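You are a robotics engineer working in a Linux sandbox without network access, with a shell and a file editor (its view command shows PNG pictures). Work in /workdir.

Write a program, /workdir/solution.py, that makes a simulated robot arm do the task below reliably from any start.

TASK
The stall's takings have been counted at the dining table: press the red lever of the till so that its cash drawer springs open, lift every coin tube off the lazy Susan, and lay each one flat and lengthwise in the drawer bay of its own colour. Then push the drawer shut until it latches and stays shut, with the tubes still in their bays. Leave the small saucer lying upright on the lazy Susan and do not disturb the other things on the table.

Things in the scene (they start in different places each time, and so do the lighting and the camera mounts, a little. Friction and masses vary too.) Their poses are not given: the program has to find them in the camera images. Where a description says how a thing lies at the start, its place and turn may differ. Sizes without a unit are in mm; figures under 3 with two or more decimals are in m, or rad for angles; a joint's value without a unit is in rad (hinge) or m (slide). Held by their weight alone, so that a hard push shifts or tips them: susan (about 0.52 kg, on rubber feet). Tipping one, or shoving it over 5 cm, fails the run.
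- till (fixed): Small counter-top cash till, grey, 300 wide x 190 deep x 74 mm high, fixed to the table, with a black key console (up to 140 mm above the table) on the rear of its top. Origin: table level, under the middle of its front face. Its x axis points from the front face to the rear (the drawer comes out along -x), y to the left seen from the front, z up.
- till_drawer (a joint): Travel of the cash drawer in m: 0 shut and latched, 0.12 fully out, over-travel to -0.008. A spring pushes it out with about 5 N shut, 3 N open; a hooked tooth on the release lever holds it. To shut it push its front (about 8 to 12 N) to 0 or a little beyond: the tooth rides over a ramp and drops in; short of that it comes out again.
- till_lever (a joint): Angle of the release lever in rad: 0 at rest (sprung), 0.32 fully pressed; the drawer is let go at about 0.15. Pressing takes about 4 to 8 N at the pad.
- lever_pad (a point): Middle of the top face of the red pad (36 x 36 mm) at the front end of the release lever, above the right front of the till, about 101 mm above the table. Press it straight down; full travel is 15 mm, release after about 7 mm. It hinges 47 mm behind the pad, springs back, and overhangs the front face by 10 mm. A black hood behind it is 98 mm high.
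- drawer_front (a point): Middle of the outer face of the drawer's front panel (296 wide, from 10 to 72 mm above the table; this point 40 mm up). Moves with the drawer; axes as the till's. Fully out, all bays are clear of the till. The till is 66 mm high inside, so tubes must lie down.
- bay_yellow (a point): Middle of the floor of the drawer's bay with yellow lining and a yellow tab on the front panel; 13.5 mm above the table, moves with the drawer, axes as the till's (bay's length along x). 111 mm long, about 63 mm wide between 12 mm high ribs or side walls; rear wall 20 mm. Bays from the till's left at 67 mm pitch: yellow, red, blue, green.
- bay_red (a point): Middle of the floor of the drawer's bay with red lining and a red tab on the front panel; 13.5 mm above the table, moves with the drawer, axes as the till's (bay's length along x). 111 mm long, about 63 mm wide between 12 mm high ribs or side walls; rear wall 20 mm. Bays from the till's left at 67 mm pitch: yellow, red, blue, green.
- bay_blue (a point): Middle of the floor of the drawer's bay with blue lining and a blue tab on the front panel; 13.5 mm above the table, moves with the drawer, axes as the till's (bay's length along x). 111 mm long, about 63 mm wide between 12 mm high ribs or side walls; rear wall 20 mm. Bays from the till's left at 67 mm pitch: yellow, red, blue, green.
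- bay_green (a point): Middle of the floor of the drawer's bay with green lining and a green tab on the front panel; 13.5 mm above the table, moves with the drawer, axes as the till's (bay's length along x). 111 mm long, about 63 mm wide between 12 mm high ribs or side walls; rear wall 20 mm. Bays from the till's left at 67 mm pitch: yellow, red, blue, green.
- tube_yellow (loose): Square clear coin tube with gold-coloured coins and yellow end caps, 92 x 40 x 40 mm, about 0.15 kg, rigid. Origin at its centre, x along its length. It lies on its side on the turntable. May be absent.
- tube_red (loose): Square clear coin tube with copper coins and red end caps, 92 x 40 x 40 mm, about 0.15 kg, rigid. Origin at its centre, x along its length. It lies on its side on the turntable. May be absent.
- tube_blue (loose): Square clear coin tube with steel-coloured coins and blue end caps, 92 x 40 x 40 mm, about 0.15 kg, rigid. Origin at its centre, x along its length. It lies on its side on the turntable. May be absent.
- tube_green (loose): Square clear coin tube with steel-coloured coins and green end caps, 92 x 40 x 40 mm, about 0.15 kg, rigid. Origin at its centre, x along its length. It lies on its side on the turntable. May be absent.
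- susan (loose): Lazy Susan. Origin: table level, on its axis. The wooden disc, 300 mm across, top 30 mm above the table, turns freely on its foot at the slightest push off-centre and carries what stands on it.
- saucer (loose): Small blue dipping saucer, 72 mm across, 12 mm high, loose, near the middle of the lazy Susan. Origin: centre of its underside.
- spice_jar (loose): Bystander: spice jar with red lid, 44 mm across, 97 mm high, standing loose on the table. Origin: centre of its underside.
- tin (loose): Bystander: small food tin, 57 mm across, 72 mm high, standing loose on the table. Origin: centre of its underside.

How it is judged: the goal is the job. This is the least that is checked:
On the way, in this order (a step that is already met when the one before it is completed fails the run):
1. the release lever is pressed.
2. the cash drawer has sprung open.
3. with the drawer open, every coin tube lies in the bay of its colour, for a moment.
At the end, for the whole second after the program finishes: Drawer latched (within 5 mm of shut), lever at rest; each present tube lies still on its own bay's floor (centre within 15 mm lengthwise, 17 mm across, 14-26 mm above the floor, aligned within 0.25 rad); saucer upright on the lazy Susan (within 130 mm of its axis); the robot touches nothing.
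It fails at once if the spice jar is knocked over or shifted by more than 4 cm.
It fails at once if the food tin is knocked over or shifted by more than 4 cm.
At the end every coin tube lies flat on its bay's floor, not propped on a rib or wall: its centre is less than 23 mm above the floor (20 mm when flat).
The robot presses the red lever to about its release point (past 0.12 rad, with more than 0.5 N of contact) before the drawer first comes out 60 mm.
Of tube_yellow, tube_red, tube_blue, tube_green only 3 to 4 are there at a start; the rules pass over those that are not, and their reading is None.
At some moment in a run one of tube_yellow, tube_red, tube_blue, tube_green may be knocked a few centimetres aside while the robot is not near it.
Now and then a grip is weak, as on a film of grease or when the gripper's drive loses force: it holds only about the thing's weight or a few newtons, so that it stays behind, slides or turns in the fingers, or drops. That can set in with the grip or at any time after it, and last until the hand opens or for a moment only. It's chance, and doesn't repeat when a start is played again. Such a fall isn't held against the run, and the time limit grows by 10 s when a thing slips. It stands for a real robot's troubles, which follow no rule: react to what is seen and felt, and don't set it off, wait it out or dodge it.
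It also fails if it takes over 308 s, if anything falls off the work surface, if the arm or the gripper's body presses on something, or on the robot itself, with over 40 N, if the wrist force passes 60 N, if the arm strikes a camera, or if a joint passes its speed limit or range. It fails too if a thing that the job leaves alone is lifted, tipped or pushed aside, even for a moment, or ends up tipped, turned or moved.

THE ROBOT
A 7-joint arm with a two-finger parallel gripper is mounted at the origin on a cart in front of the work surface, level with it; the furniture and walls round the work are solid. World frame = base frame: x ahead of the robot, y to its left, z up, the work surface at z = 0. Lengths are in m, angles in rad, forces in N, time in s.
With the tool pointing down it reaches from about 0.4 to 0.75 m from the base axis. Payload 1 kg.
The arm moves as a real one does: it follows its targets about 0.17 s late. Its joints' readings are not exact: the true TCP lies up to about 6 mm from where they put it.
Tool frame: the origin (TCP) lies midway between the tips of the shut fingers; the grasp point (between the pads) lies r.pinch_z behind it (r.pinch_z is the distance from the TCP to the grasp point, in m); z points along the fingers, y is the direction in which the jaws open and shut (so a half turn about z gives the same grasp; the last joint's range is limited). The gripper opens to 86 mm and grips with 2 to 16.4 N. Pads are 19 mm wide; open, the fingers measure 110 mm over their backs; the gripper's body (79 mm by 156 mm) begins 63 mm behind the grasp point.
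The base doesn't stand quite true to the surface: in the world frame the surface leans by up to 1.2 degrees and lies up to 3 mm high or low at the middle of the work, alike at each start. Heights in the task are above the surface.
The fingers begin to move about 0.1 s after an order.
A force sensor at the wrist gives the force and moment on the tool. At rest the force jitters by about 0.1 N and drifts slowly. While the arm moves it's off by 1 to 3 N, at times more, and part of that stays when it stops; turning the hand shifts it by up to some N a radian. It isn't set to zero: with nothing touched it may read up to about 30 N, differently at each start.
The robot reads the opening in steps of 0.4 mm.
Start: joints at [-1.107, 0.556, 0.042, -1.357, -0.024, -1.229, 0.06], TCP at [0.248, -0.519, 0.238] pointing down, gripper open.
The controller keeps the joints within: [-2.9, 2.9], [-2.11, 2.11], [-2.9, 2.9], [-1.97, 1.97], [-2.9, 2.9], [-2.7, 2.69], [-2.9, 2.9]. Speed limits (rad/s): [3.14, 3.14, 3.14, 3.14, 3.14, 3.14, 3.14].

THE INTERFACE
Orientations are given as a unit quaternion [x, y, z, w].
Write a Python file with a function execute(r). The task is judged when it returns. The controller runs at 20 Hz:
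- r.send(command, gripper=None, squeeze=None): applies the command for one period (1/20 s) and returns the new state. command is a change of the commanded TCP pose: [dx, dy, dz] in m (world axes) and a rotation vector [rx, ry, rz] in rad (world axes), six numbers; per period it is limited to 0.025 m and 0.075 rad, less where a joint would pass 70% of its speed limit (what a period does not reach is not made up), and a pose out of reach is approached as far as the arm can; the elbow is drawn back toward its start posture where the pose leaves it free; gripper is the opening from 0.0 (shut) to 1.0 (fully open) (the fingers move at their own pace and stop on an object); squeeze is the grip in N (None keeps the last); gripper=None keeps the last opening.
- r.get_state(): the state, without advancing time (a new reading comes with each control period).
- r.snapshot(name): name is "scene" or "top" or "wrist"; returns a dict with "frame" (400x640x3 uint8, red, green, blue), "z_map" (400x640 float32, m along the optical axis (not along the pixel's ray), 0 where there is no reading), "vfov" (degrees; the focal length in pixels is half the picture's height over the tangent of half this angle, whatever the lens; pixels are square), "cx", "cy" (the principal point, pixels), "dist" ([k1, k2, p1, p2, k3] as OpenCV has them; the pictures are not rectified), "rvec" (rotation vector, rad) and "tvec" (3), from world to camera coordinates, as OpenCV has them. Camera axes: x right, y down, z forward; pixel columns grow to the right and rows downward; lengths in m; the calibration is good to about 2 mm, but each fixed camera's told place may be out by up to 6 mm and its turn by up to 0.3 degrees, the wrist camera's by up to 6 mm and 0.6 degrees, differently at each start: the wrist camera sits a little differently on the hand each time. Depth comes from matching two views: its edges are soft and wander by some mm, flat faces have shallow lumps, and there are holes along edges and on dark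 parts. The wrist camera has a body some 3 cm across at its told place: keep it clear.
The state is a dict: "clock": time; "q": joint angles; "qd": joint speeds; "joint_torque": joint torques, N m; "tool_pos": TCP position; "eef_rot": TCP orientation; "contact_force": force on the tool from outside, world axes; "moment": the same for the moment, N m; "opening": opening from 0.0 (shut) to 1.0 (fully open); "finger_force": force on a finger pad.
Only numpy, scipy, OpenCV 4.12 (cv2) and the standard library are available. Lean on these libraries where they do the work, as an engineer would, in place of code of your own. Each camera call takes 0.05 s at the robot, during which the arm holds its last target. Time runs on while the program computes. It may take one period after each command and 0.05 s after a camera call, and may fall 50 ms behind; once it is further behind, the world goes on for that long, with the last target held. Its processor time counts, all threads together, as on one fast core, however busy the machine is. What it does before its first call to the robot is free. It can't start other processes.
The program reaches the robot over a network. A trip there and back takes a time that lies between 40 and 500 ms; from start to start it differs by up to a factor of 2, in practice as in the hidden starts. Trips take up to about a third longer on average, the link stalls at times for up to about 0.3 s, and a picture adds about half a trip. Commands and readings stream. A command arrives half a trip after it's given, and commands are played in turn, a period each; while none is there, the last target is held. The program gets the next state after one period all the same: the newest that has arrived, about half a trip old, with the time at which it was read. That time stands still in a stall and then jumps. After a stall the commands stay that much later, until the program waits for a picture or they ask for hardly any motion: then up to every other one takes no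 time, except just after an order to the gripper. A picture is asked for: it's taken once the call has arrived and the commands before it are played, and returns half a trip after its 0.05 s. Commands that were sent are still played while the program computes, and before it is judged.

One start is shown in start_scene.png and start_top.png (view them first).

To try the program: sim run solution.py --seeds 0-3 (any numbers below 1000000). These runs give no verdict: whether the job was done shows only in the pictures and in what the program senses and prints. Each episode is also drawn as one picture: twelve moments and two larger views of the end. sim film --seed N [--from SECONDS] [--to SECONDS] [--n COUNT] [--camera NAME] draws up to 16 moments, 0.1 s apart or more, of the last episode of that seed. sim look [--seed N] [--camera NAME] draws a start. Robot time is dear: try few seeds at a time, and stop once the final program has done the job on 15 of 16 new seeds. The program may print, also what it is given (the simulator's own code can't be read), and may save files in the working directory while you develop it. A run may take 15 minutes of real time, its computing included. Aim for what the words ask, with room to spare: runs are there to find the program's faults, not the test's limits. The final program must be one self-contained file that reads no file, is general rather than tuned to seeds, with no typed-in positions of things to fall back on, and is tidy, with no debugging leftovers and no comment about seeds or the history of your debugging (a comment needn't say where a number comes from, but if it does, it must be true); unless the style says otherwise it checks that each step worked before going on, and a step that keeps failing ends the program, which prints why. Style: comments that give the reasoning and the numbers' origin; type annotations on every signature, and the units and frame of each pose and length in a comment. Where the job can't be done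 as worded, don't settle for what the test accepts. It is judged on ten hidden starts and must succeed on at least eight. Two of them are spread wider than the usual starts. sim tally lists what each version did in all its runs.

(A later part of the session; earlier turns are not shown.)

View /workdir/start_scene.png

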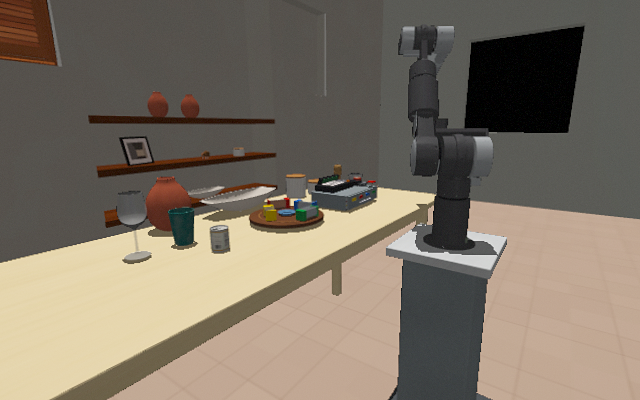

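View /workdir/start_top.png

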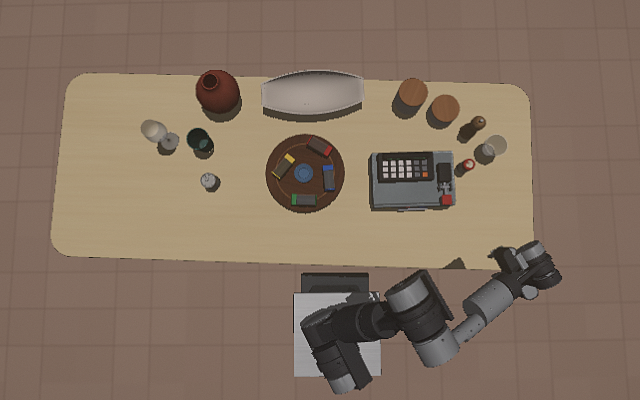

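```bash
cd /workdir; python3 -c "
import pickle
for f in ('ex1','ex2'):
  l,_=pickle.load(open(f'd/{f}.pkl','rb'));print([round(.05*(i+1)-(s[1] if f=='ex1' else s)['clock'],3) for i,s in enumerate(l[:12])])"
cat > solution.py <<'E'
"""Open the till, lay each coin tube in the bay of its colour, and shut the drawer.

The top camera finds the till, the lazy Susan and the bystanders once. Everything that is touched
is then measured from close by with the wrist camera, which is first calibrated on the fingers, so
that the errors of the joints and of the camera mounts drop out. The arm is stiff (about 5.5 N/mm,
measured) and its readings come late, so it cannot stop on contact from speed: it relies on what it
sees, and halts to feel the force a few mm past each level at which it could meet something.

Units are m, rad, N and s throughout. A Pose maps its own frame into its parent frame.
  base    the robot's world frame.
  table   z = 0 on the table top, z up, x and y nearly those of the base. The default parent.
  hand    origin at the TCP, z up along the fingers, y along the jaws, camera on the +x side.
  till    as in the task: table level under the middle of the front face, x to the rear.
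  drawer  axes as the till's, origin at table level under the middle of the panel's outer face.
  tube    origin at its centre, x along its length, z out of the side that faces most upward.
"""
from __future__ import annotations

import itertools
from dataclasses import dataclass
from functools import lru_cache
from typing import Any, Callable, Iterator

import cv2
import numpy as np
from scipy import ndimage, optimize, stats
from scipy.spatial.transform import RigidTransform as Pose
from scipy.spatial.transform import Rotation

Array = np.ndarray
UP = np.array([0.0, 0.0, 1.0])

# ---- The things. Sizes in m, from the task unless marked as measured (with the wrist camera). ----
TUBE_HALF = np.array([0.046, 0.020, 0.020])           # tube frame
TUBE_CORNERS = np.array(list(itertools.product((-1, 1), repeat=3))) * TUBE_HALF
CAP_MIDDLE = 0.037                                    # tube x of the thick cap's middle, measured
FEWEST_TUBES = 3
SUSAN_RADIUS = 0.150
TILL_DEPTH, TILL_WIDTH = 0.190, 0.300
PAD = np.array([0.008, -0.108, 0.101])                # till frame; y measured
PANEL_X = -0.010                                      # till x of the shut panel's face, measured
PANEL_TOP, RIB_TOP, BAY_FLOOR = 0.072, 0.0255, 0.0135  # heights above the table
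FULL_TRAVEL = 0.120
BAY_X = 0.065                                         # drawer x of the bays' middles, measured
BAY_Y = {"yellow": 0.1005, "red": 0.0335, "blue": -0.0335, "green": -0.1005}  # drawer frame
LINING_HALF_WIDTH = 0.029                             # measured
# Upper faces of the till as (x0, x1, y0, y1, z), till frame; the outlines are measured, and
# rounded outward.
TILL_TOPS = [(0.0, 0.190, -0.150, 0.150, 0.074),      # housing
             (0.078, 0.190, -0.085, 0.145, 0.112),    # keys
             (0.135, 0.190, -0.085, 0.145, 0.140),    # display
             (-0.010, 0.150, -0.134, -0.082, 0.101)]  # pad, lever and hood
# Caps, linings and pad: (middle hue, hue tolerance, least saturation) in OpenCV's HSV, measured.
# The limits leave out the wooden disc (hue 9) and the paler blue saucer (saturation 120).
PAINT = {"yellow": (25, 9, 115), "red": (179, 6, 135), "blue": (112, 10, 140), "green": (66, 16, 95)}

# ---- The robot. ----
PERIOD = 0.05
JAW_SPAN = 0.086
SQUEEZE = 16.4                                        # the most it has: the tubes are rigid
FINGER_HALF_WIDTH = 0.0095                            # along hand x
PAD_LENGTH = 0.0283                                   # hand z of the pads' upper ends, measured
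PINCH = 0.0115                                        # hand z of the grasp point (r.pinch_z)
TOOL_FROM_HAND = Pose.from_rotation(Rotation.from_euler("x", np.pi))
# Fitted to logged joint angles: the shoulder's place (base frame) and the hand z of the wrist's
# centre. The arm is straight with the two 0.805 apart; short of MAX_STRETCH it moves freely.
SHOULDER, WRIST_Z, MAX_STRETCH = np.array([0.0, 0.0, 0.282]), 0.309, 0.770
MAX_TWIST = 1.9     # hand yaw less its bearing; leaves the last joint 1 rad for the elbow's swing
FAST, CARRY, SLOW, CREEP = 0.30, 0.20, 0.08, 0.02     # peak speeds, m/s
TURN_RATE = 1.1                                       # peak, rad/s; the limit is 1.5
BUMP = 7.0          # N; above the sensor's error in motion (3 N) plus a tube's weight (1.5 N)
GRIP_RISE = 0.0095  # grasp point above a tube's axis: the tips then pass 6 mm over ribs and saucer
CARRY_HEIGHT = 0.088  # of a carried tube's underside: 14 mm over the housing, so a fall is short
CELL = 0.005                                          # of the top camera's height map
MAP_ORIGIN, MAP_SHAPE = np.array([0.10, -0.95]), (210, 380)  # table x, y of cell 0; covers the reach
TRIES = 3           # for the lever and the drawer
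TUBE_TRIES = 7      # for each tube: one slip can take several to put right


class Failure(Exception):
    """A step keeps failing; the message says why."""


# ================================================ Geometry ======================================

def pose(position: Any, yaw: float = 0.0, pitch: float = 0.0, roll: float = 0.0) -> Pose:
    """Pose from a position (m) and z-y-x angles (rad) in its parent frame."""
    return Pose.from_components(position, Rotation.from_euler("ZYX", [yaw, pitch, roll]))


def pose_from_axes(position: Array, x_axis: Array, z_axis: Array) -> Pose:
    """Pose at `position` (m) with the given perpendicular unit axes, all in its parent frame."""
    axes = np.column_stack([x_axis, np.cross(z_axis, x_axis), z_axis])
    return Pose.from_components(position, Rotation.from_matrix(axes))


def angles(p: Pose) -> Array:
    """Yaw, pitch and roll (rad) of a pose."""
    return p.rotation.as_euler("ZYX")


def at_height(p: Pose, z: float) -> Pose:
    """The same pose with its origin at height `z` (m, table frame)."""
    return Pose.from_components([*p.translation[:2], z], p.rotation)


def raised(p: Pose, rise: float) -> Pose:
    """The same pose `rise` m higher (table frame)."""
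    return at_height(p, p.translation[2] + rise)


def blend(start: Pose, goal: Pose, shares: Array) -> Pose:
    """Poses on the straight way between two. Yaw never wraps, as the last joint cannot."""
    u = shares[:, None]
    return Pose.from_components((1 - u) * start.translation + u * goal.translation,
                                Rotation.from_euler("ZYX", (1 - u) * angles(start) + u * angles(goal)))


def unit(v: Array) -> Array:
    return v / np.linalg.norm(v)


def bearing(point: Array) -> float:
    """Direction (rad) from the base to a point in the table frame."""
    return float(np.arctan2(point[1], point[0]))


def stretch(hand: Pose) -> float:
    """Distance (m) from shoulder to wrist for a hand pose in the table frame."""
    return float(np.linalg.norm(hand.apply(WRIST_Z * UP) - SHOULDER))


def reachable(hand: Pose) -> bool:
    """Whether the arm can take this hand pose (table frame), and rise a little from it."""
    twist = angles(hand)[0] - bearing(hand.translation)
    # Nearer than 0.45 the controller swings the elbow aside; that was tested down to 0.345.
    return abs(twist) < MAX_TWIST and 0.345 < stretch(hand) < MAX_STRETCH


def within_reach(hand: Pose) -> Pose:
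    """The hand pose (table frame), drawn toward the base as far as the arm needs."""
    inward = Pose.from_translation(-0.005 * unit(hand.translation * [1, 1, 0]))
    while stretch(hand) > MAX_STRETCH + 0.012:
        hand = inward * hand
    return hand


def fit_plane(points: Array) -> tuple[Array, Array]:
    """A point on the best plane through `points` (m), and its unit normal, in the same frame."""
    centre = points.mean(axis=0)
    return centre, np.linalg.eigh(np.cov((points - centre).T))[1][:, 0]


def fit_table(points: Array) -> tuple[Array, Array]:
    """The table top as (point, upward normal), in the frame of `points` (m), near whose z = 0 it is."""
    points = points[(abs(points[:, 2]) < 0.025) & (points[:, 0] > 0.2)]  # x > 0.2: not the cart
    if len(points) < 300:
        raise Failure("the camera does not see the table")
    # Consensus on the commonest plane, so that the bays' floors cannot pull the fit.
    rng = np.random.default_rng(0)
    points = points[rng.choice(len(points), 3000)]
    a, b, c = points[rng.choice(len(points), (3, 80))]
    normals = np.cross(b - a, c - a)
    normals /= np.linalg.norm(normals, axis=1, keepdims=True) + 1e-12
    votes = (abs(points @ normals.T - (a * normals).sum(axis=1)) < 0.003).sum(axis=0)
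    best = np.argmax(votes * (abs(normals[:, 2]) > 0.99))
    centre, normal = a[best], normals[best]
    for _ in range(3):
        centre, normal = fit_plane(points[abs((points - centre) @ normal) < 0.005])
    return centre, normal * np.sign(normal[2])


def thinned(points: Array, size: float) -> Array:
    """One of `points` (m) for each occupied cube of side `size` (m)."""
    keys = np.floor(points / size).astype(np.int64) @ [1 << 40, 1 << 20, 1]
    return points[np.unique(keys, return_index=True)[1]]


def grid(x0: float, x1: float, y0: float, y1: float, step: float) -> Array:
    """Points (x, y) about `step` apart that fill a rectangle, edges included (m)."""
    xs = np.linspace(x0, x1, round((x1 - x0) / step) + 1)
    ys = np.linspace(y0, y1, round((y1 - y0) / step) + 1)
    return np.stack(np.meshgrid(xs, ys, indexing="ij"), axis=-1).reshape(-1, 2)


def hand_columns(opening: float) -> Array:
    """The hand as columns (x0, x1, y0, y1, lowest z) in the hand frame, jaws `opening` m apart.

    Fingers (8 mm thick at the pads, 13 mm above them) and camera are measured; the body is the task's.
    """
    w, x = opening / 2, FINGER_HALF_WIDTH
    return np.array([(-x, x, w, w + 0.008, 0.0), (-x, x, -w - 0.008, -w, 0.0),
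                     (-x, x, w, w + 0.013, 0.033), (-x, x, -w - 0.013, -w, 0.033),
                     (-0.0395, 0.0395, -0.078, 0.078, PINCH + 0.063),
                     (0.0395, 0.100, 0.0, 0.045, 0.125)])


def column_round(corners: Array) -> Array:
    """The one column (x0, x1, y0, y1, lowest z) that holds `corners` (m), in their frame."""
    low, high = corners.min(axis=0), corners.max(axis=0)
    return np.array([(low[0], high[0], low[1], high[1], low[2])])


def clearance(obstacles: Array, frame: Pose, columns: Array) -> float:
    """Gap (m, negative if they overlap) between points (table frame) and columns given in `frame`.

    A column has no top, so it also stands for the way down to its place.
    """
    x, y, z = frame.inv().apply(obstacles).T[:, :, None]
    x0, x1, y0, y1, z0 = columns.T
    gaps = np.maximum.reduce([x0 - x, x - x1, y0 - y, y - y1, z0 - z]).min(axis=1)
    return float(np.partition(gaps, 2)[2])  # the third nearest: two may be stray readings


def outside_tube(points: Array, tube: Pose) -> Array:
    """Those `points` that do not belong to the tube (both in the table frame), allowing 3.5 mm."""
    return points[(abs(tube.inv().apply(points)) > TUBE_HALF + 0.0035).any(axis=1)]


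def underside(tube: Pose) -> float:
    """Height (m) of the lowest corner of a tube, in the parent frame of its pose."""
    return float(tube.apply(TUBE_CORNERS)[:, 2].min())


# ================================================ Pictures ======================================

@lru_cache
def pixel_rays(focal: float, cx: float, cy: float, dist: tuple, shape: tuple) -> Array:
    """Each pixel's ray in the camera frame, scaled to z = 1, with the lens distortion undone."""
    pixels = np.indices(shape)[::-1].reshape(2, -1).T.astype(np.float32)
    matrix = np.array([[focal, 0, cx], [0, focal, cy], [0, 0, 1]])
    flat = cv2.undistortPoints(pixels[:, None].copy(), matrix, np.array(dist)).reshape(*shape, 2)
    return np.dstack([flat, np.ones(shape)])


class View:
    """One picture as a cloud of points (m), in the frame that is the parent of `camera`."""

    def __init__(self, shot: dict[str, Any]) -> None:
        depth = cv2.medianBlur(shot["z_map"], 3)  # fills the single-pixel holes
        self.focal = depth.shape[0] / 2 / np.tan(np.radians(shot["vfov"]) / 2)
        self.centre, self.dist = (float(shot["cx"]), float(shot["cy"])), tuple(shot["dist"])
        self.depth = depth
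        self.points = pixel_rays(self.focal, *self.centre, self.dist, depth.shape) * depth[..., None]
        # Along an outline the depth blends near and far into points in mid air. They show as a
        # step of more than 2.5 % of the range (3.5 pixel widths for each pixel) across 3 pixels.
        step = cv2.morphologyEx(depth, cv2.MORPH_GRADIENT, np.ones((3, 3)))
        self.solid = (depth > 0) & (step < 0.025 * depth)
        hue, saturation, value = cv2.split(cv2.cvtColor(cv2.blur(shot["frame"], (3, 3)), cv2.COLOR_RGB2HSV))
        self.paint = {name: (abs((hue.astype(int) - middle + 90) % 180 - 90) <= tolerance)
                      & (saturation >= least) & (value > 18)  # darker than this, hue is noise
                      for name, (middle, tolerance, least) in PAINT.items()}
        self.camera = Pose.identity()
        self.transform(Pose.from_components(np.ravel(shot["tvec"]),
                                            Rotation.from_rotvec(np.ravel(shot["rvec"]))).inv())

    def transform(self, change: Pose) -> None:
        """Express the view in the parent frame of `change`."""
        self.camera = change * self.camera
        self.points = cv2.transform(self.points, change.as_matrix()[:3])

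    def cloud(self) -> Array:
        """All trustworthy points, N x 3."""
        return self.points[self.solid]

    def normals(self) -> Array:
        """Unit surface normal at each pixel, facing the camera."""
        smooth = cv2.GaussianBlur(self.points.astype(np.float32), (0, 0), 1.3)
        cross = np.cross(cv2.Sobel(smooth, -1, 0, 1), cv2.Sobel(smooth, -1, 1, 0))
        return cross / (np.linalg.norm(cross, axis=2, keepdims=True) + 1e-12)

    def pixels_of(self, points: Array) -> tuple[Array, Array, Array]:
        """Row and column at which each of `points` appears, and whether there is a reading there."""
        matrix = np.array([[self.focal, 0, self.centre[0]], [0, self.focal, self.centre[1]], [0, 0, 1]])
        pixels = cv2.projectPoints(self.camera.inv().apply(points), np.zeros(3), np.zeros(3), matrix,
                                   np.array(self.dist))[0][:, 0, ::-1].round()
        inside = np.clip(pixels, 0, np.array(self.depth.shape) - 1).astype(int)
        rows, columns = inside.T
        return rows, columns, (pixels == inside).all(axis=1) & (self.depth[rows, columns] > 0)


def finger_error(points: Array) -> Array:
    """Where the wrist camera sees the TCP (m, hand frame), from a cloud of the open fingers (same frame)."""
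    x, y, z = points[(abs(points - [0, 0, 0.03]) < [0.022, 0.066, 0.045]).all(axis=1)].T
    if len(z) < 500:
        raise Failure("the wrist camera does not see the fingers")
    # The pads' inner faces lie either side of y = 0. The band stays on them whatever the error in z.
    band = (z > 0.010) & (z < 0.021)
    dy = (np.percentile(y[band & (y > 0)], 10) + np.percentile(y[band & (y < 0)], 90)) / 2
    # Only the pads stand inside the fingers' 45 mm, so their upper ends give z.
    dz = np.percentile(z[(abs(y - dy) < 0.0440) & (z < 0.045)], 98) - PAD_LENGTH
    # The fingers' narrow sides face the camera.
    side = x[(z - dz > 0.005) & (z - dz < 0.050)]
    dx = np.median(side[side > np.percentile(side, 95) - 0.0015]) - FINGER_HALF_WIDTH
    return np.array([dx, dy, dz])


# ---- Tubes: a cap's colour proposes a plane, and the tube's outline is fitted in that plane. ----

FACE_STEP, FACE_CELLS = 0.002, 111  # the plane is drawn in 2 mm cells, 110 mm either side of the cap


def cap_planes(points: Array, normals: Array, least: int) -> Iterator[tuple[Array, Array]]:
    """Middle (m) and normal of each flat patch of `least` points or more; a cap shows at most three."""
    for _ in range(3):
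        if len(points) < least:
            return
        seeds = np.linspace(0, len(points) - 1, 40).astype(int)
        offsets = points @ normals[seeds].T - (points[seeds] * normals[seeds]).sum(axis=1)
        agree = (abs(offsets) < 0.003) & (normals @ normals[seeds].T > 0.95)
        patch = agree[:, np.argmax(agree.sum(axis=0))]
        if patch.sum() < least:
            return
        yield points[patch].mean(axis=0), unit(normals[patch].mean(axis=0))
        points, normals = points[~patch], normals[~patch]


def grown_plane(points: Array, normals: Array, cap: Array, normal: Array) -> Pose:
    """Extend a cap's plane over the face it is part of: origin at `cap` (m), z along the normal."""
    centre, distance = cap, np.linalg.norm(points - cap, axis=1)
    for radius in (0.03, 0.05, 0.07, 0.085):
        on_plane = (distance < radius) & (abs((points - centre) @ normal) < 0.002) & (normals @ normal > 0.93)
        if on_plane.sum() > 10:
            centre, fitted = fit_plane(points[on_plane])
            normal = fitted * np.sign(fitted @ normal)
    x_axis = unit(np.cross(normal, np.eye(3)[np.argmin(abs(normal))]))
    return pose_from_axes(cap - normal * ((cap - centre) @ normal), x_axis, normal)


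def draw_plane(view: View, plane: Pose, colour: str) -> tuple[Array, Array]:
    """Two maps of a plane: surface (+1 filled, -1 seen through, 0 hidden) and paint (1 if `colour`)."""
    half = FACE_STEP * (FACE_CELLS // 2)
    cells = np.pad(grid(-half, half, -half, half, FACE_STEP), ((0, 0), (0, 1)))
    rows, columns, known = view.pixels_of(plane.apply(cells))
    height = plane.inv().apply(view.points[rows, columns])[:, 2]
    surface = known * np.select([height < -0.003, height < 0.003], [-1.0, 1.0], 0.0)
    paint = (surface > 0) & view.paint[colour][rows, columns]
    return surface.reshape(FACE_CELLS, -1), paint.reshape(FACE_CELLS, -1).astype(float)


def fit_face(surface: Array, paint: Array, half_length: float, cap_x: float) -> tuple[float, Array]:
    """Best fit of a face 40 mm wide that is painted from its +x end to as far beyond `cap_x` (m).

    Returns a score (0 if it is no such face) and x, y (m) and yaw (rad) of its middle in the plane.
    """
    half = np.array([half_length, TUBE_HALF[1]])
    samples = grid(-half[0] - 0.005, half[0] + 0.005, -half[1] - 0.005, half[1] + 0.005, 0.002)
    beyond = (abs(samples) - half).max(axis=1)
    inside, rim = beyond < 0, beyond > 0
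    cap = inside & (samples[:, 0] > 2 * cap_x - half_length)

    def read(image: Array, fits: Array, which: Any) -> Array:
        """Values of a map under the chosen samples, one row for each fit (x, y, yaw)."""
        places = (samples[which] @ [1, 1j]) * np.exp(1j * fits[:, 2:]) + (fits[:, :2] @ [1, 1j])[:, None]
        cells = np.array([places.real, places.imag]) / FACE_STEP + FACE_CELLS // 2
        return ndimage.map_coordinates(image, cells, order=1)

    soft = ndimage.gaussian_filter(surface, 0.7)

    def score(fits: Array) -> Array:
        # The rim counts half, since a neighbour of the same height may fill part of it.
        return (read(soft, fits, inside).sum(axis=1) - 0.5 * read(soft, fits, rim).sum(axis=1)
                + 0.25 * read(paint, fits, cap).sum(axis=1)) / inside.sum()

    yaws = np.radians(np.arange(0, 360, 6))
    starts = np.column_stack([-cap_x * np.cos(yaws), -cap_x * np.sin(yaws), yaws])
    start = starts[np.argmax(score(starts))]
    if read(surface, start[None], inside).mean() < 0.2:
        return 0.0, start
    simplex = start + np.vstack([np.zeros(3), np.diag([0.004, 0.004, 0.08])])
    result = optimize.minimize(lambda fit: -score(fit[None])[0], start, method="Nelder-Mead",
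                               options={"initial_simplex": simplex, "xatol": 1e-3, "fatol": 1e-4})
    fit = result.x[None]
    under = read(surface, fit, inside)
    plausible = ((under > 0).mean() > 0.6 and (under < -0.5).mean() < 0.1
                 and (read(surface, fit, rim) > 0.5).mean() < 0.6 and read(paint, fit, cap).mean() > 0.5)
    return (-result.fun if plausible else 0.0), result.x


def tube_behind(face: Pose, is_end: bool) -> Pose:
    """Tube pose from that of one of its faces (z outward), both in the table frame."""
    x, y, z = face.rotation.as_matrix().T
    along, sides = (z, (x, -x, y, -y)) if is_end else (x, (y, -y, z, -z))
    centre = face.translation - z * TUBE_HALF[0 if is_end else 2]
    return pose_from_axes(centre, along, max(sides, key=lambda side: side[2]))


def find_tubes(view: View, colours: list[str], is_fixture: Callable[[Array], bool]) -> dict[str, Pose]:
    """Poses (table frame) of the tubes of these colours that are in view, however they lie."""
    normals, found = view.normals(), {}
    usable = view.solid & (view.points[..., 2] > RIB_TOP + 0.008)  # above the linings and the disc
    points, point_normals = view.points[usable][::3], normals[usable][::3]
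    for colour in colours:
        count, labels, boxes, _ = cv2.connectedComponentsWithStats((usable & view.paint[colour]).astype(np.uint8))
        best = 0.0
        for label in 1 + np.argsort(-boxes[1:count, cv2.CC_STAT_AREA])[:4]:
            blob = labels == label
            pixel_area = (np.median(view.depth[blob]) / view.focal) ** 2
            least = max(15, int(1.2e-4 / pixel_area))  # a sixth of the thick cap's 18 x 40 mm side
            for cap, normal in cap_planes(view.points[blob], normals[blob], least):
                if normal[2] < 0.4 or is_fixture(cap):
                    continue
                plane = grown_plane(points, point_normals, cap, normal)
                surface, paint = draw_plane(view, plane, colour)
                score, fit = fit_face(surface, paint, TUBE_HALF[0], CAP_MIDDLE)
                is_end = score == 0 and normal[2] > 0.7
                if is_end:  # it may stand on end; a long face, if any is seen, gives the better pose
                    score, fit = fit_face(surface, paint, TUBE_HALF[1], 0.0)
                    score *= 0.4
                if score > best:
                    best, found[colour] = score, tube_behind(plane * pose([*fit[:2], 0], fit[2]), is_end)
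    return found


# ---- The till. ----

def find_pad(view: View, till: Pose) -> Array | None:
    """Middle of the lever's pad (m, table frame), given a till pose (same frame) good to 2 cm."""
    points = till.inv().apply(view.points[view.solid & view.paint["red"]])
    points = points[(abs(points - PAD) < [0.045, 0.045, 0.006]).all(axis=1)]
    if len(points) < 100:
        return None
    return till.apply([*np.percentile(points[:, :2], [2, 98], axis=0).mean(axis=0), np.median(points[:, 2])])


def find_drawer(view: View, till: Pose) -> Pose | None:
    """Drawer pose at any travel, given the till's (both in the table frame), from the panel's top edge."""
    x, y, z = till.inv().apply(view.cloud()).T
    level = (abs(z - PANEL_TOP) < 0.003) & (x < 0.02) & (x > -0.16)
    x, y = x[level], y[level]
    strips = [(middle, x[abs(y - middle) < 0.004]) for middle in np.arange(-0.132, 0.133, 0.008)]
    edge = np.array([(middle, np.partition(xs, 3)[3]) for middle, xs in strips if len(xs) > 12])
    if len(edge) < 8:
        return None
    # Where the hand hides the open panel, a strip finds the housing instead, far behind.
    edge = edge[edge[:, 1] < np.sort(edge[:, 1])[5] + 0.02]
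    slope, front = stats.siegelslopes(edge[:, 1], edge[:, 0])
    drawer = till * pose([front, 0, 0], -np.arctan(slope))
    # Sideways, move no more than it takes to bring all that is seen of the linings into their bays.
    across = []
    for colour, bay_y in BAY_Y.items():
        lining = drawer.inv().apply(view.points[view.solid & view.paint[colour]]) - [BAY_X, bay_y, BAY_FLOOR]
        across.extend(lining[(abs(lining) < [0.05, 0.045, 0.003]).all(axis=1), 1])
    if len(across) < 300:
        return drawer
    right, left = np.percentile(across, [0.5, 99.5])
    return drawer * pose([0, np.median([0, right + LINING_HALF_WIDTH, left - LINING_HALF_WIDTH]), 0])


@dataclass
class Site:
    """What stays put. Poses and points in m, table frame."""

    till: Pose
    susan: Array       # on its axis, at table level
    bystanders: Array  # N x 3, on everything else that stands on the table
    free_spots: Array  # N x 3, where a tube can be laid on the table

    def obstacles(self) -> Array:
        """Points on the till and the bystanders."""
        tops = [np.pad(grid(*top[:4], 0.006), ((0, 0), (0, 1)), constant_values=top[4]) for top in TILL_TOPS]
        return np.vstack([self.till.apply(np.vstack(tops)), self.bystanders])

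    def is_fixture(self, point: Array) -> bool:
        """Whether a coloured patch here is the lever's pad or a bystander (such as the jar's lid)."""
        return bool(np.linalg.norm(point - self.till.apply(PAD)) < 0.018
                    or np.linalg.norm(self.bystanders - point, axis=1).min() < 0.010)


def find_site(cloud: Array, hand: Pose) -> Site:
    """Lay out the table from the top camera's points and the hand's pose (both in the table frame)."""
    is_robot = (cloud[:, 2] > 0.28) | (np.linalg.norm(cloud[:, :2], axis=1) < 0.25)
    cloud = cloud[~is_robot & (np.linalg.norm(cloud - hand.translation, axis=1) > 0.12)]
    cells = np.round((cloud[:, :2] - MAP_ORIGIN) / CELL).astype(int)
    mapped = ((cells >= 0) & (cells < MAP_SHAPE)).all(axis=1)
    height = np.full(MAP_SHAPE, -1.0, np.float32)
    np.maximum.at(height, tuple(cells[mapped].T), cloud[mapped, 2])
    height = np.where(height > -1, height, ndimage.grey_closing(height, size=3))
    places = np.dstack([*(np.indices(MAP_SHAPE) * CELL + MAP_ORIGIN[:, None, None]), height])
    u, v = (np.indices((91, 91)) - 45) * CELL  # offsets within a template

    def match(mask: Array, beyond: Array) -> tuple[float, Array]:
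        """Score (up to 1) and middle of the best place for a shape, given as distance outside it (m)."""
        inside, rim = beyond < 0, (beyond > 0) & (beyond < 0.025)
        scores = cv2.filter2D(mask.astype(np.float32), -1, inside / inside.sum() - 0.5 * rim / rim.sum(),
                              borderType=cv2.BORDER_CONSTANT)
        return float(scores.max()), places[np.unravel_index(np.argmax(scores), MAP_SHAPE)] * [1, 1, 0]

    def match_till(yaw: float) -> tuple[float, Array]:
        along, across = u * np.cos(yaw) + v * np.sin(yaw), v * np.cos(yaw) - u * np.sin(yaw)
        return match((height > 0.055) & (height < 0.16),
                     np.maximum(abs(along) - (TILL_DEPTH - PANEL_X) / 2, abs(across) - TILL_WIDTH / 2))

    # The drawer has to open toward the robot, which leaves the till less than a quarter turn.
    yaw = max(np.radians(np.arange(-70, 71, 2)), key=lambda angle: match_till(angle)[0])
    till_score, middle = match_till(yaw)
    till = pose(middle, yaw) * pose([-(TILL_DEPTH + PANEL_X) / 2, 0, 0])
    x, y, _ = till.inv().apply(places.reshape(-1, 3)).T.reshape(3, *MAP_SHAPE)
    abreast = (abs(y) < TILL_WIDTH / 2 + 0.015) & (x < TILL_DEPTH + 0.015)
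    on_till, on_drawer = abreast & (x > -0.03), abreast & (x > -FULL_TRAVEL - 0.03)
    susan_score, susan = match((height > 0.018) & (height < 0.085) & ~on_till, np.hypot(u, v) - SUSAN_RADIUS)
    if min(till_score, susan_score) < 0.6:
        raise Failure("the top camera does not show both the till and the lazy Susan")
    on_susan = np.linalg.norm(places[..., :2] - susan[:2], axis=2) < SUSAN_RADIUS + 0.015
    bare = (abs(height) < 0.018) & ~on_drawer
    # 8 cm from things and from the table's edge: half a tube, and room for it to topple.
    free = (ndimage.distance_transform_edt(bare) * CELL > 0.08)[::4, ::4]
    return Site(till, susan, places[(height > 0.03) & ~on_till & ~on_susan], places[::4, ::4][free] * [1, 1, 0])


# ================================================ The arm =======================================

class Arm:
    """Moves the hand and takes wrist pictures. Poses are those of the hand in the table frame."""

    def __init__(self, r: Any) -> None:
        self.r = r
        self.table = Pose.identity()      # the table frame in the base frame
        self.camera_error = np.zeros(3)   # m, hand frame: where the wrist camera sees the TCP
        self.opening = JAW_SPAN           # m, as last ordered
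        self.state = r.get_state()
        # Readings are half a trip old, which shows against the periods counted since the start.
        ages = []
        for count in range(1, 13):
            self.step()
            ages.append(count * PERIOD - self.state["clock"])
        self.delay = 2 * float(np.median(ages[6:])) + 0.17  # s from a command to its effect being read
        self.aim = self.measured()        # the commanded hand pose, base frame

    def step(self, change: Any = (0.0,) * 6) -> None:
        """One period: a change of position (m) and a rotation vector (rad), base frame."""
        self.state = self.r.send(list(change), gripper=self.opening / JAW_SPAN, squeeze=SQUEEZE)

    def measured(self) -> Pose:
        """Hand pose in the base frame."""
        return Pose.from_components(self.state["tool_pos"], Rotation.from_quat(self.state["eef_rot"])) * TOOL_FROM_HAND

    def hand(self) -> Pose:
        return self.table.inv() * self.measured()

    def force(self) -> Array:
        """Wrist force (N, base axes), with its unknown offset."""
        return np.array(self.state["contact_force"])

    def jaws(self) -> float:
        """Measured opening, m."""
        return self.state["opening"] * JAW_SPAN

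    def settle(self) -> None:
        """Wait until readings taken after the last command show arm and fingers at rest."""
        start, still = self.state["clock"], 0
        while self.state["clock"] < start + self.delay + 2.0 and still < 3:
            clock, jaws = self.state["clock"], self.jaws()
            self.step()
            if self.state["clock"] > max(clock, start + self.delay):  # a stall repeats old readings
                at_rest = max(abs(self.state["qd"])) < 0.015 and abs(self.jaws() - jaws) < 0.0006
                still = still + 1 if at_rest else 0

    def grip(self, opening: float) -> None:
        """Bring the jaws to `opening` (m), or on to what lies between them."""
        self.opening = opening
        self.step()
        self.step()  # the fingers start 0.1 s after the order
        self.settle()

    def glide(self, goal: Pose, speed: float, stop: Callable[[], bool] | None = None) -> bool:
        """Command a straight, smooth move at up to `speed` (m/s). False if `stop` cut it short."""
        start = self.table.inv() * self.aim
        length = np.linalg.norm(goal.translation - start.translation)
        turn = np.linalg.norm(angles(goal) - angles(start))
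        # A half cosine peaks at pi / 2 times its mean speed; the root keeps it under 1 m/s^2.
        seconds = np.pi / 2 * max(length / speed, turn / TURN_RATE, np.sqrt(2 * length), np.sqrt(turn / 2))
        phases = np.linspace(0, np.pi, int(seconds / PERIOD) + 3)
        path = self.table * blend(start, goal, (1 - np.cos(phases)) / 2)
        changes = np.hstack([np.diff(path.translation, axis=0),
                             (path.rotation[1:] * path.rotation[:-1].inv()).as_rotvec()])
        for index, change in enumerate(changes, start=1):
            self.step(change)
            self.aim = path[index]
            if stop is not None and stop():
                return False
        return True

    def arrive(self, goal: Pose, tolerance: float = 0.0015) -> None:
        """End a free move: make up what the controller left out, to within `tolerance` (m)."""
        for _ in range(4):
            self.settle()
            self.aim = self.measured()
            error = self.hand().inv() * goal
            # A turn counts by what it does at the end of a held tube.
            miss = max(np.linalg.norm(error.translation), error.rotation.magnitude() * TUBE_HALF[0])
            if miss < tolerance:
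                return
            self.glide(goal, SLOW)
        self.settle()
        if miss > tolerance + 0.005:
            raise Failure(f"the arm stays {miss * 1000:.0f} mm short of {goal.translation.round(3)}")

    def feel_to(self, goal: Pose, speed: float) -> bool:
        """Move to `goal` where something may be in the way. If it is, go back and return False."""
        start, before = self.table.inv() * self.aim, self.force()

        def bumped() -> bool:
            return bool(np.linalg.norm(self.force() - before) > BUMP)

        if self.glide(goal, speed, bumped):
            self.settle()
            if not bumped():
                self.aim = self.measured()
                return True
        self.glide(start, SLOW)
        self.settle()
        return False

    def calibrate(self, top: View) -> None:
        """Set the table frame from a top view (base frame), and the wrist camera from the open fingers."""
        centre, normal = fit_table(top.cloud())
        self.table = Pose.from_components(normal * (centre @ normal), Rotation.align_vectors(normal, UP)[0])
        view = View(self.r.snapshot("wrist"))
        self.camera_error = finger_error(self.measured().inv().apply(view.cloud()))

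    def look(self) -> View:
        """A wrist picture in the table frame, taken at rest."""
        view = View(self.r.snapshot("wrist"))
        self.state = self.r.get_state()
        hand = self.hand()
        view.transform(Pose.from_translation(-hand.rotation.apply(self.camera_error)) * self.table.inv())
        # Any lean left in the table is the camera's: undo it about the TCP, where it is calibrated.
        # Any height left is the joints' error hereabouts: move the table frame by it.
        centre, normal = fit_table(view.points[::2, ::2][view.solid[::2, ::2]])
        pivot = Pose.from_translation(hand.translation)
        level = pivot * Pose.from_rotation(Rotation.align_vectors(UP, normal)[0]) * pivot.inv()
        rise = Pose.from_translation(level.apply(centre)[2] * UP)
        self.table = self.table * rise
        view.transform(rise.inv() * level)
        return view


# ================================================ Grasps ========================================

@dataclass
class Grasp:
    hand: Pose      # table frame
    opening: float  # m, of the jaws on the way down
    gap: float      # m, the least room between the hand and anything it should not touch


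def grasp_options(tube: Pose) -> Iterator[tuple[float, Pose]]:
    """Reachable hand poses for a tube (both in the table frame), each with a cost; 0 is the ideal."""
    along, *sides = tube.rotation.as_matrix().T
    for jaw in (sign * side for side in sides for sign in (1, -1) if abs(side[2]) < 0.75):
        forward = unit(np.cross(jaw, UP))
        yaw, tube_roll = np.arctan2(forward[1], forward[0]), np.arcsin(jaw[2])
        tube_pitch = -np.arcsin(np.clip(along @ np.cross(forward, jaw), -1, 1)) * np.sign(along @ forward + 1e-9)
        twist = abs(yaw - bearing(tube.translation))
        if twist > MAX_TWIST:
            continue
        # Leaning the hand wins reach and room. Pitch against the tube stays in the grip and has to
        # be taken again at the bay; roll against it is straightened out by the closing jaws.
        pitches = {0.0, 0.12, -0.12, 0.25, -0.25, float(np.clip(tube_pitch, -0.6, 0.6))}
        rolls = {0.0, 0.1, -0.1, 0.2, -0.2, float(np.clip(tube_roll, -0.45, 0.45)), float(tube_roll / 2)}
        for pitch, roll in itertools.product(pitches, rolls):
            lean = (0.1 * twist + 5 * abs(pitch - tube_pitch) + 12 * abs(roll - tube_roll)
                    + 1.5 * (abs(pitch) + abs(roll)))
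            centred = pose(tube.translation, yaw, pitch, roll) * pose((GRIP_RISE - PINCH) * UP)
            # Off the middle, a weak grip lets the tube swing, so that costs too.
            for shift in (0.0, 0.008, -0.008, 0.016, -0.016, 0.024, -0.024, 0.032, -0.032):
                yield lean + 60 * abs(shift), Pose.from_translation(shift * along) * centred


def choose_grasp(tube: Pose, obstacles: Array) -> Grasp | None:
    """The best grasp of a tube among points round it (all in the table frame); None if all collide."""
    obstacles = outside_tube(obstacles, tube)
    offsets = np.linalg.norm((obstacles - tube.translation)[:, :2], axis=1)
    obstacles = thinned(obstacles[(offsets < 0.07) | ((offsets < 0.2) & (obstacles[:, 2] > 0.06))], 0.003)
    best, best_cost = None, np.inf
    for cost, hand in sorted(grasp_options(tube), key=lambda option: option[0]):
        if cost >= best_cost:
            break
        if not reachable(hand):
            continue
        # The tube's width as the jaws see it, and how far it lies off their middle.
        width = 2 * abs((hand.inv() * tube).apply(TUBE_CORNERS)[:, 1]).max()
        for play in (0.010, 0.006, 0.004, 0.0025):  # m between each pad and the tube
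            opening = min(width + 2 * play, JAW_SPAN)
            gap = min(play, clearance(obstacles, hand, hand_columns(opening)))
            total = cost + 700 * max(0.0, 0.005 - gap)  # 5 mm is twice the error of the close look
            if gap > 0.0005 and total < best_cost:
                best, best_cost = Grasp(hand, opening, gap), total
            if gap == play or gap >= 0.005:
                break
    return best


# ================================================ The job =======================================

class Job:
    """The steps of the task, and what is known so far. Poses in the table frame unless stated."""

    def __init__(self, r: Any) -> None:
        self.arm = Arm(r)
        top = View(r.snapshot("top"))
        self.arm.calibrate(top)
        self.site = find_site(self.arm.table.inv().apply(top.cloud()), self.arm.hand())
        self.drawer = self.site.till * pose([PANEL_X, 0, 0])
        self.tubes: dict[str, Pose] = {}  # where each tube was last seen, or lost
        self.lost: set[str] = set()       # tubes known not to be at that place any more
        self.tries = dict.fromkeys(BAY_Y, 0)

    def say(self, message: str) -> None:
        print(f"{self.arm.state['clock']:6.1f} s  {message}")

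    # ---- Getting about and looking. ----

    def obstacles(self, but: str = "") -> Array:
        """Points on all that is known to stand above the table, except the tube of colour `but`."""
        surface = np.array(list(itertools.product(np.linspace(-1, 1, 13), *[np.linspace(-1, 1, 5)] * 2))) * TUBE_HALF
        panel = np.pad(grid(0.0, 0.010, -0.148, 0.148, 0.005), ((0, 0), (0, 1)), constant_values=PANEL_TOP)
        return np.vstack([self.site.obstacles(), self.drawer.apply(panel),
                          *(tube.apply(surface) for colour, tube in self.tubes.items() if colour != but)])

    def travel(self, stops: list[Pose], colour: str = "", held: Pose | None = None) -> bool:
        """Go by way of `stops`, raised as needed to clear everything by 12 mm.

        `held` is the pose (hand frame) of the carried tube of `colour`. False if it falls on the way.
        """
        arm, columns, obstacles = self.arm, hand_columns(JAW_SPAN), thinned(self.obstacles(but=colour), 0.007)
        if held is not None:
            columns = np.vstack([columns, column_round(held.apply(TUBE_CORNERS))])
        route = [arm.hand(), *stops]

        def at_least(z: float) -> list[Pose]:
            return [within_reach(at_height(stop, max(z, stop.translation[2]))) for stop in route]

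        def is_clear(way: list[Pose]) -> bool:
            legs = (blend(a, b, np.linspace(0, 1, 20)) for a, b in itertools.pairwise(way))
            return all(clearance(obstacles, step, columns) > 0.012 for leg in legs for step in leg)

        lowest = min(stop.translation[2] for stop in stops)
        way = next((way for way in map(at_least, np.arange(lowest, 0.33, 0.015)) if is_clear(way)), None)
        if way is None:
            raise Failure(f"no clear way to {stops[-1].translation.round(3)}")
        goal = within_reach(stops[-1])
        speed, fallen = (FAST, None) if held is None else (CARRY, lambda: not self.is_holding())
        if not all(arm.glide(stop, speed, fallen) for stop in way):
            return False
        if way[-1].translation[2] > goal.translation[2] + 0.001:
            arm.arrive(way[-1], 0.003)
            arm.glide(goal, speed)
        arm.arrive(goal, 0.004)
        return held is None or self.is_holding()

    def look_from(self, hand: Pose) -> View:
        """Take the open hand to this pose, and note every tube seen from there."""
        self.arm.opening = JAW_SPAN
        self.travel([hand])
        return self.look_for(list(BAY_Y))

    def look_for(self, colours: list[str]) -> View:
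        """Take a picture and note the tubes of these colours in it."""
        view = self.arm.look()
        seen = find_tubes(view, colours, self.site.is_fixture)
        self.tubes.update(seen)
        self.lost -= set(seen)
        return view

    def survey(self, point: Array) -> View:
        """Look at some 30 x 60 cm round a point (m). The camera sits ahead of the TCP and looks back."""
        return self.look_from(pose([*point[:2], 0.26], bearing(point)) * pose([-0.048, -0.02, 0]))

    def survey_till(self) -> View:
        """Look at the pad and at the whole of the drawer, open or shut, and measure the drawer."""
        view = self.look_from(self.site.till * pose([-0.090, -0.02, 0.20]))
        drawer = find_drawer(view, self.site.till)
        if drawer is None:
            raise Failure("the drawer's front panel is not to be seen")
        self.drawer = drawer
        return view

    def drawer_travel(self) -> float:
        """How far (m) the drawer was out when last seen."""
        return float(PANEL_X - (self.site.till.inv() * self.drawer).translation[0])

    def search(self, colour: str) -> None:
        """Find a lost tube: where it was lost, then along the way it was carried, then round about."""
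        last = self.tubes[colour].translation
        bays = self.drawer.apply([BAY_X, 0, 0])
        around = [last + offset for offset in ([0, 0.2, 0], [0, -0.2, 0], [0.18, 0, 0], [-0.12, 0, 0])]
        for point in (last, bays, self.site.susan, (bays + self.site.susan) / 2, *around):
            # Not nearer to the base than the arm can hold the camera.
            self.survey(point * max(1.0, 0.40 / np.linalg.norm(point[:2])))
            if colour not in self.lost:
                return
        raise Failure(f"the {colour} tube is nowhere to be seen")

    # ---- The lever. ----

    def open_drawer(self) -> None:
        """Press the pad with the shut fingers until the drawer is seen to be out."""
        arm, rough = self.arm, self.site.till
        view = self.survey_till()
        pad = find_pad(view, rough)
        if pad is None:
            raise Failure("the lever's red pad is not to be seen")
        yaw = angles(self.drawer)[0]
        self.site.till = pose(pad * [1, 1, 0], yaw) * pose(-PAD * [1, 1, 0])
        # The same look shows how far off the top camera is.
        self.site.bystanders += pad * [1, 1, 0] - rough.apply(PAD * [1, 1, 0])
        on_pad = pose(pad, yaw)
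        for depth in np.linspace(0.011, 0.015, TRIES):  # it lets go at 7 mm and bottoms at 15 mm
            arm.opening = 0.0
            self.travel([raised(on_pad, 0.025)])
            arm.glide(raised(on_pad, 0.004), SLOW)
            arm.arrive(raised(on_pad, 0.004))
            before = arm.force()
            # The loaded latch takes up to about 14 N (measured); much more means something is wrong.
            arm.glide(raised(on_pad, -depth), CREEP, lambda: arm.force()[2] - before[2] > 25)
            arm.settle()
            arm.glide(raised(on_pad, 0.035), SLOW)
            arm.settle()
            self.survey_till()
            self.say(f"pressed the lever: the drawer is {self.drawer_travel() * 1000:.0f} mm out")
            if self.drawer_travel() > FULL_TRAVEL - 0.008:  # any less and the pad overhangs a tube's place
                return
        raise Failure("the drawer does not come out when the lever is pressed")

    # ---- The tubes. ----

    def bay(self, colour: str) -> Pose:
        """Pose of a tube lying in the middle of its bay."""
        return self.drawer * pose([BAY_X, BAY_Y[colour], BAY_FLOOR + TUBE_HALF[2]])

    def is_stowed(self, colour: str) -> bool:
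        """Whether the tube was seen flat in its bay, by limits a little tighter than the task's."""
        in_bay = self.bay(colour).inv() * self.tubes[colour]
        along, _, top = abs(in_bay.rotation.as_matrix().T)
        # On a rib it would be 6 mm high and tipped by 0.13 rad or more.
        return bool(colour not in self.lost and (abs(in_bay.translation) < [0.013, 0.014, 0.004]).all()
                    and along[1] < 0.2 and top[2] > np.cos(0.08))

    def is_holding(self) -> bool:
        """Whether the jaws are kept apart by about a tube's width."""
        return 0.030 < self.arm.jaws() < 0.060

    def surroundings(self, view: View) -> Array:
        """The points of a view that are not on the hand, with those of the till and the bystanders."""
        points = view.points[::2, ::2][view.solid[::2, ::2]]
        x, y, z = self.arm.hand().inv().apply(points).T
        on_hand = (abs(x) < 0.03) & (abs(y) < 0.09) & (z > -0.008)
        return np.vstack([points[~on_hand], self.site.obstacles()])

    def look_at_held(self, colour: str) -> tuple[View, Pose | None]:
        """A picture, and the tube's pose in the hand frame; None unless the pads have a good hold of it."""
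        view = self.arm.look()
        tube = find_tubes(view, [colour], lambda _: False).get(colour)
        if tube is None or not self.is_holding():
            return view, None
        self.tubes[colour] = tube
        seen = self.arm.hand().inv() * tube
        along = seen.rotation.as_matrix()[:, 0]
        # The pads keep it square to the jaws, so it can only have slid or pitched.
        held = pose(seen.translation, pitch=-np.arctan(along[2] / along[0]))
        # The pads reach 11.5 mm below the grasp point, so this leaves them 12 mm of the tube.
        return view, held if (abs(held.inv().apply(PINCH * UP)) < TUBE_HALF).all() else None

    def close_look(self, colour: str) -> View | None:
        """Measure a tube from just above, once it lies still. None if it is not there."""
        for _ in range(8):
            before = self.tubes[colour]
            options = [option for option in grasp_options(before) if option[0] < 20]
            yaw = angles(min(options, key=lambda option: option[0])[1])[0]
            hover = within_reach(pose([*before.translation[:2], before.apply(TUBE_CORNERS)[:, 2].max() + 0.065], yaw))
            self.lost.add(colour)
            self.arm.opening = JAW_SPAN
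            if np.linalg.norm(hover.translation - self.arm.hand().translation) > 0.015:
                self.travel([hover])
            view = self.look_for([colour])
            if colour in self.lost:
                return None
            # It may have been knocked, or the disc may be turning: two looks have to agree.
            if np.linalg.norm(self.tubes[colour].translation - before.translation) < 0.002:
                return view
        self.say(f"the {colour} tube does not lie still")
        return None

    def let_go(self) -> None:
        """Open just enough to miss a neighbouring tube, and draw the fingers back along themselves."""
        arm = self.arm
        arm.grip(max(arm.jaws(), 2 * TUBE_HALF[1]) + 0.009)
        back = arm.hand() * pose(0.07 * UP)
        arm.glide(within_reach(back), CARRY)
        arm.settle()

    def pick(self, colour: str) -> Pose | None:
        """Grip a tube and lift it a little. Returns its pose in the hand frame, or None on failure."""
        arm, view = self.arm, self.close_look(colour)
        if view is None:
            return None
        tube = self.tubes[colour]
        grasp = choose_grasp(tube, self.surroundings(view))
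        if grasp is None:
            self.say(f"no room for the fingers round the {colour} tube")
            return None
        # Hand z of the tube's top: the first thing that a badly placed finger would land on.
        top = (grasp.hand.inv() * tube).apply(TUBE_CORNERS)[:, 2].max()
        arm.opening = grasp.opening
        if grasp.hand.rotation.apply(UP)[2] < np.cos(0.05):
            arm.glide(within_reach(grasp.hand * pose((top + 0.055) * UP)), CARRY)
        above = grasp.hand * pose((top + 0.012) * UP)
        arm.glide(above, CARRY)
        arm.arrive(above, 0.001)
        if not (arm.feel_to(grasp.hand * pose((top - 0.004) * UP), SLOW / 2) and arm.feel_to(grasp.hand, SLOW / 2)):
            self.say(f"the fingers met something on the way down to the {colour} tube")
            arm.glide(within_reach(raised(above, 0.05)), SLOW)
            return None
        arm.grip(0.0)
        # A short lift first, so that a tube the grip cannot hold has not far to fall.
        arm.glide(raised(grasp.hand, 0.025), SLOW)
        arm.settle()
        held = self.look_at_held(colour)[1]
        if held is None:
            self.say(f"the {colour} tube did not come up with the hand")
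            sunk = underside(tube) + 0.025 - underside(self.tubes[colour])
            if self.is_holding() and sunk < 0.022:
                arm.feel_to(raised(grasp.hand, max(sunk, 0.0) + 0.002), CREEP)
            self.let_go()
        return held

    def carry(self, colour: str, held: Pose, stops: list[Pose]) -> tuple[View, Pose] | None:
        """Carry a tube (`held`, hand frame) over `stops`, and look at it again. None if it fell."""
        stops = [raised(stop, CARRY_HEIGHT - underside(stop * held)) for stop in stops]
        if self.travel(stops, colour, held):
            view, now = self.look_at_held(colour)
            if now is not None:
                return view, now
            if self.is_holding():  # hanging by its edge: set it down from as low as is known to be free
                self.say(f"the {colour} tube is slipping out of the fingers")
                return view, self.arm.hand().inv() * self.tubes[colour] if colour not in self.lost else held
        self.say(f"dropped the {colour} tube")
        self.arm.settle()
        self.tubes[colour] = self.arm.hand() * held
        self.lost.add(colour)
        self.arm.grip(JAW_SPAN)
        return None

    def lower(self, hand: Pose, held: Pose, levels: list[float]) -> bool:
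        """Lower a tube (`held`, hand frame) over the hand pose, halting with its underside at `levels` (m)."""
        goals = [raised(hand, level - underside(hand * held)) for level in levels]
        self.arm.glide(goals[0], SLOW)
        self.arm.arrive(goals[0])
        return all(self.arm.feel_to(goal, SLOW) for goal in goals[1:])

    def fits_bay(self, colour: str, held: Pose, obstacles: Array) -> bool:
        """Whether hand and tube (`held`, hand frame) can go down into the bay among `obstacles`."""
        bay = self.bay(colour)
        hand = bay * held.inv()
        obstacles = obstacles[obstacles[:, 2] > BAY_FLOOR + 0.006]
        return (reachable(hand) and abs(angles(hand)[1]) < 0.45 and hand.translation[2] > BAY_FLOOR + 0.006
                and clearance(obstacles, bay, column_round(TUBE_CORNERS)) > 0.002
                and clearance(obstacles, hand, hand_columns(0.049)) > 0.001)

    def park(self, colour: str, held: Pose) -> None:
        """Lay a tube (`held`, hand frame) on the bare table, as flat as the hand can, to take it afresh."""
        self.say(f"the {colour} tube cannot go into its bay as it is held: laying it on the table")
        obstacles, spots = self.obstacles(but=colour), self.site.free_spots
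        pitch = float(np.clip(-angles(held)[1], -0.6, 0.6))
        columns = np.vstack([hand_columns(JAW_SPAN), column_round(held.apply(TUBE_CORNERS))])
        spots = spots[abs(np.linalg.norm(spots, axis=1) - 0.55) < 0.13]  # well within reach
        for spot in spots[np.argsort(np.linalg.norm(spots - self.arm.hand().translation, axis=1))]:
            for twist in (0.0, 1.0, -1.0):
                hand = pose(spot, bearing(spot) + twist, pitch)
                hand = raised(hand, -underside(hand * held))
                if (stretch(hand) > 0.42 and reachable(raised(hand, CARRY_HEIGHT))
                        and clearance(obstacles, hand, columns) > 0.02):
                    carried = self.carry(colour, held, [hand])
                    if carried is not None:
                        held = carried[1]
                        self.lower(hand, held, [0.03, 0.002])
                        self.tubes[colour] = self.arm.hand() * held
                        self.let_go()
                    return
        raise Failure(f"there is no room on the table to lay the {colour} tube down")

    def stow(self, colour: str, held: Pose) -> None:
        """Take a tube (`held`, hand frame) to its bay and lay it in."""
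        if not self.fits_bay(colour, held, self.obstacles(but=colour)):
            return self.park(colour, held)
        stops = [self.bay(colour) * held.inv()]
        # Come in from the side, already lengthwise: a tube that falls then lands on the table or
        # along the bays, and not across the panel or on the till. The housing ends at 0.15.
        side = self.drawer.inv().apply(self.arm.hand().translation)[1]
        if abs(side) > 0.20:
            stops.insert(0, stops[0] * pose([0, np.sign(side) * 0.21 - BAY_Y[colour], 0]))
        carried = self.carry(colour, held, stops)
        if carried is None:
            return
        view, held = carried
        drawer = find_drawer(view, self.site.till)
        if drawer is not None and np.linalg.norm(drawer.translation - self.drawer.translation) < 0.02:
            self.drawer = drawer
        others = outside_tube(self.surroundings(view), self.arm.hand() * held)
        if not self.fits_bay(colour, held, others):
            return self.park(colour, held)
        # Halts: over the housing, 4 mm below the tops of the panel and of the ribs, and at the floor.
        levels = [PANEL_TOP + 0.010, PANEL_TOP - 0.004, RIB_TOP - 0.004]
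        hand = self.bay(colour) * held.inv()
        if not self.lower(hand, held, levels):
            self.say(f"the {colour} tube met something on the way into its bay")
            self.arm.glide(raised(hand, CARRY_HEIGHT - BAY_FLOOR), SLOW)
            self.arm.settle()
            return self.park(colour, self.look_at_held(colour)[1] or held)
        self.arm.feel_to(raised(hand, 0.001), CREEP)
        self.let_go()
        self.tubes[colour] = self.bay(colour)
        self.lost.add(colour)
        self.arm.grip(JAW_SPAN)
        self.look_for([colour])

    def next_tube(self) -> str | None:
        """The colour to deal with next, or None if every known tube is stowed."""
        susan_y = self.drawer.inv().apply(self.site.susan)[1]

        def rank(colour: str) -> tuple[bool, int, float]:
            # A stray in the drawer may block a bay, so it gets two tries ahead of the rest. Then
            # the farthest bay first, so that no tube is carried over another.
            x, y, _ = self.drawer.inv().apply(self.tubes[colour].translation)
            is_stray = abs(x - BAY_X) < 0.08 and abs(y) < 0.17
            return (colour not in self.lost, self.tries[colour] - 3 * is_stray, -abs(BAY_Y[colour] - susan_y))

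        return min((colour for colour in self.tubes if not self.is_stowed(colour)), key=rank, default=None)

    def fill_drawer(self) -> None:
        """Stow tubes until a last look shows none on the lazy Susan and all in their bays."""
        while True:
            colour = self.next_tube()
            if colour is None:
                self.survey(self.site.susan)
                self.lost = set(self.tubes)
                self.survey_till()
                colour = self.next_tube()
                if colour is None:
                    break
            if colour in self.lost:
                self.search(colour)
                if self.is_stowed(colour):
                    continue
            self.tries[colour] += 1
            if self.tries[colour] > TUBE_TRIES:
                raise Failure(f"the {colour} tube is not in its bay after {TUBE_TRIES} tries")
            held = self.pick(colour)
            if held is not None:
                self.stow(colour, held)
            self.say(f"the {colour} tube is {'in' if self.is_stowed(colour) else 'not yet in'} its bay")
        if len(self.tubes) < FEWEST_TUBES:
            raise Failure(f"only {len(self.tubes)} tubes were found")

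    # ---- The drawer. ----

    def push_drawer(self) -> None:
        """Push the panel home with the side of the shut fingers, and draw back."""
        arm = self.arm
        # Between two tabs and beside the handle and the pad, on the side farther from the base.
        y = max((0.067, -0.067), key=lambda side: np.linalg.norm(self.drawer.apply([0, side, 0])))

        def pushing(travel: float, pitch: float = 0.0) -> Pose:
            """Hand pose at which the fingers hold the drawer `travel` m out, tips 45 mm up."""
            return self.site.till * pose([PANEL_X - travel - FINGER_HALF_WIDTH, y, 0.045], pitch=pitch)

        # The open panel is close to the base, so the hand starts leaning over it.
        start = pushing(self.drawer_travel() + 0.022, pitch=0.25)
        arm.opening = 0.0
        self.travel([raised(start, 0.06)])
        if arm.feel_to(start, SLOW):
            before = arm.force()

            def blocked() -> bool:
                return bool(np.linalg.norm(arm.force() - before) > 22)  # shutting takes up to 12 N

            if arm.glide(pushing(0.012), SLOW * 0.75, blocked):
                # Aim for the middle of the over-travel. The arm gives a little under the load, so
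                # add what is still missing by the readings.
                home, extra = -0.004, 0.0
                for _ in range(4):
                    arm.glide(pushing(home - extra), CREEP * 0.6, blocked)
                    arm.settle()
                    short = -(pushing(home).inv() * arm.hand()).translation[0]
                    if short < 0.001 or blocked():
                        break
                    extra += min(short, 0.003)
        back = arm.hand() * pose([-0.02, 0, 0])
        arm.glide(back, SLOW / 2)
        arm.glide(at_height(back, 0.125), CARRY)
        arm.settle()

    def run(self) -> None:
        self.survey(self.site.susan)
        self.say(f"tubes on the lazy Susan: {', '.join(self.tubes)}")
        self.open_drawer()
        for _ in range(TRIES):
            self.fill_drawer()
            self.push_drawer()
            self.survey_till()
            self.say(f"pushed the drawer: it is {self.drawer_travel() * 1000:.0f} mm out")
            if abs(self.drawer_travel()) < 0.005:
                return
        raise Failure("the drawer does not stay shut")


def execute(r: Any) -> None:
    """Do the job with the robot `r`, or print why it had to be given up."""
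    try:
        Job(r).run()
        print("Done: the tubes are in their bays and the drawer is latched.")
    except Failure as failure:
        print(f"Gave up: {failure}.")
E
cat > off.py <<'E'
import pickle,time,numpy as np,solution as S
from solution import *
np.set_printoptions(precision=4,suppress=True,linewidth=170)
class Fake:
    def snapshot(s,n): return s.d
    def get_state(s): return s.d['state']
for f in ('ex1','ex2'):
    log,sn=pickle.load(open(f'd/{f}.pkl','rb'))
    a=Arm.__new__(Arm);a.r=Fake();w=[d for d in sn if d['name']=='wrist'];a.r.d=w[1];a.state=w[1]['state']
    t=time.time();top=View(sn[0]);a.calibrate(top);a.state=sn[0]['state'];site=find_site(a.table.inv().apply(top.cloud()),a.hand())
    print(a.camera_error,angles(a.table),site.till.translation,angles(site.till),site.susan,len(site.bystanders),len(site.free_spots),time.time()-t)
    for d in w[1:]:
        a.r.d=d;t=time.time();v=a.look();t1=time.time();T=find_tubes(v,list(BAY_Y),site.is_fixture);t2=time.time()
        dr=find_drawer(v,site.till)
        print('view',a.hand().translation,round(t1-t,3),round(t2-t1,3),'pad',find_pad(v,site.till),'drawer',dr is not None and (dr.translation,angles(dr)[0].round(4)))
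        if dr is not None:
            X=dr.inv().apply(v.cloud());X=X[(abs(X-[.01,0,.045])<[.01,.12,.015]).all(1)]
            if len(X)>100:print('   inner',np.median(X[:,0]))
        for c,p in T.items():
            t=time.time();g=choose_grasp(p,np.vstack([v.cloud()[::4],site.obstacles()]))
            print('   ',c,p.translation,angles(p),g and (g.hand.translation,angles(g.hand),round(g.opening,3),round(g.gap,4)),round(time.time()-t,3))
E
python3 off.py
```

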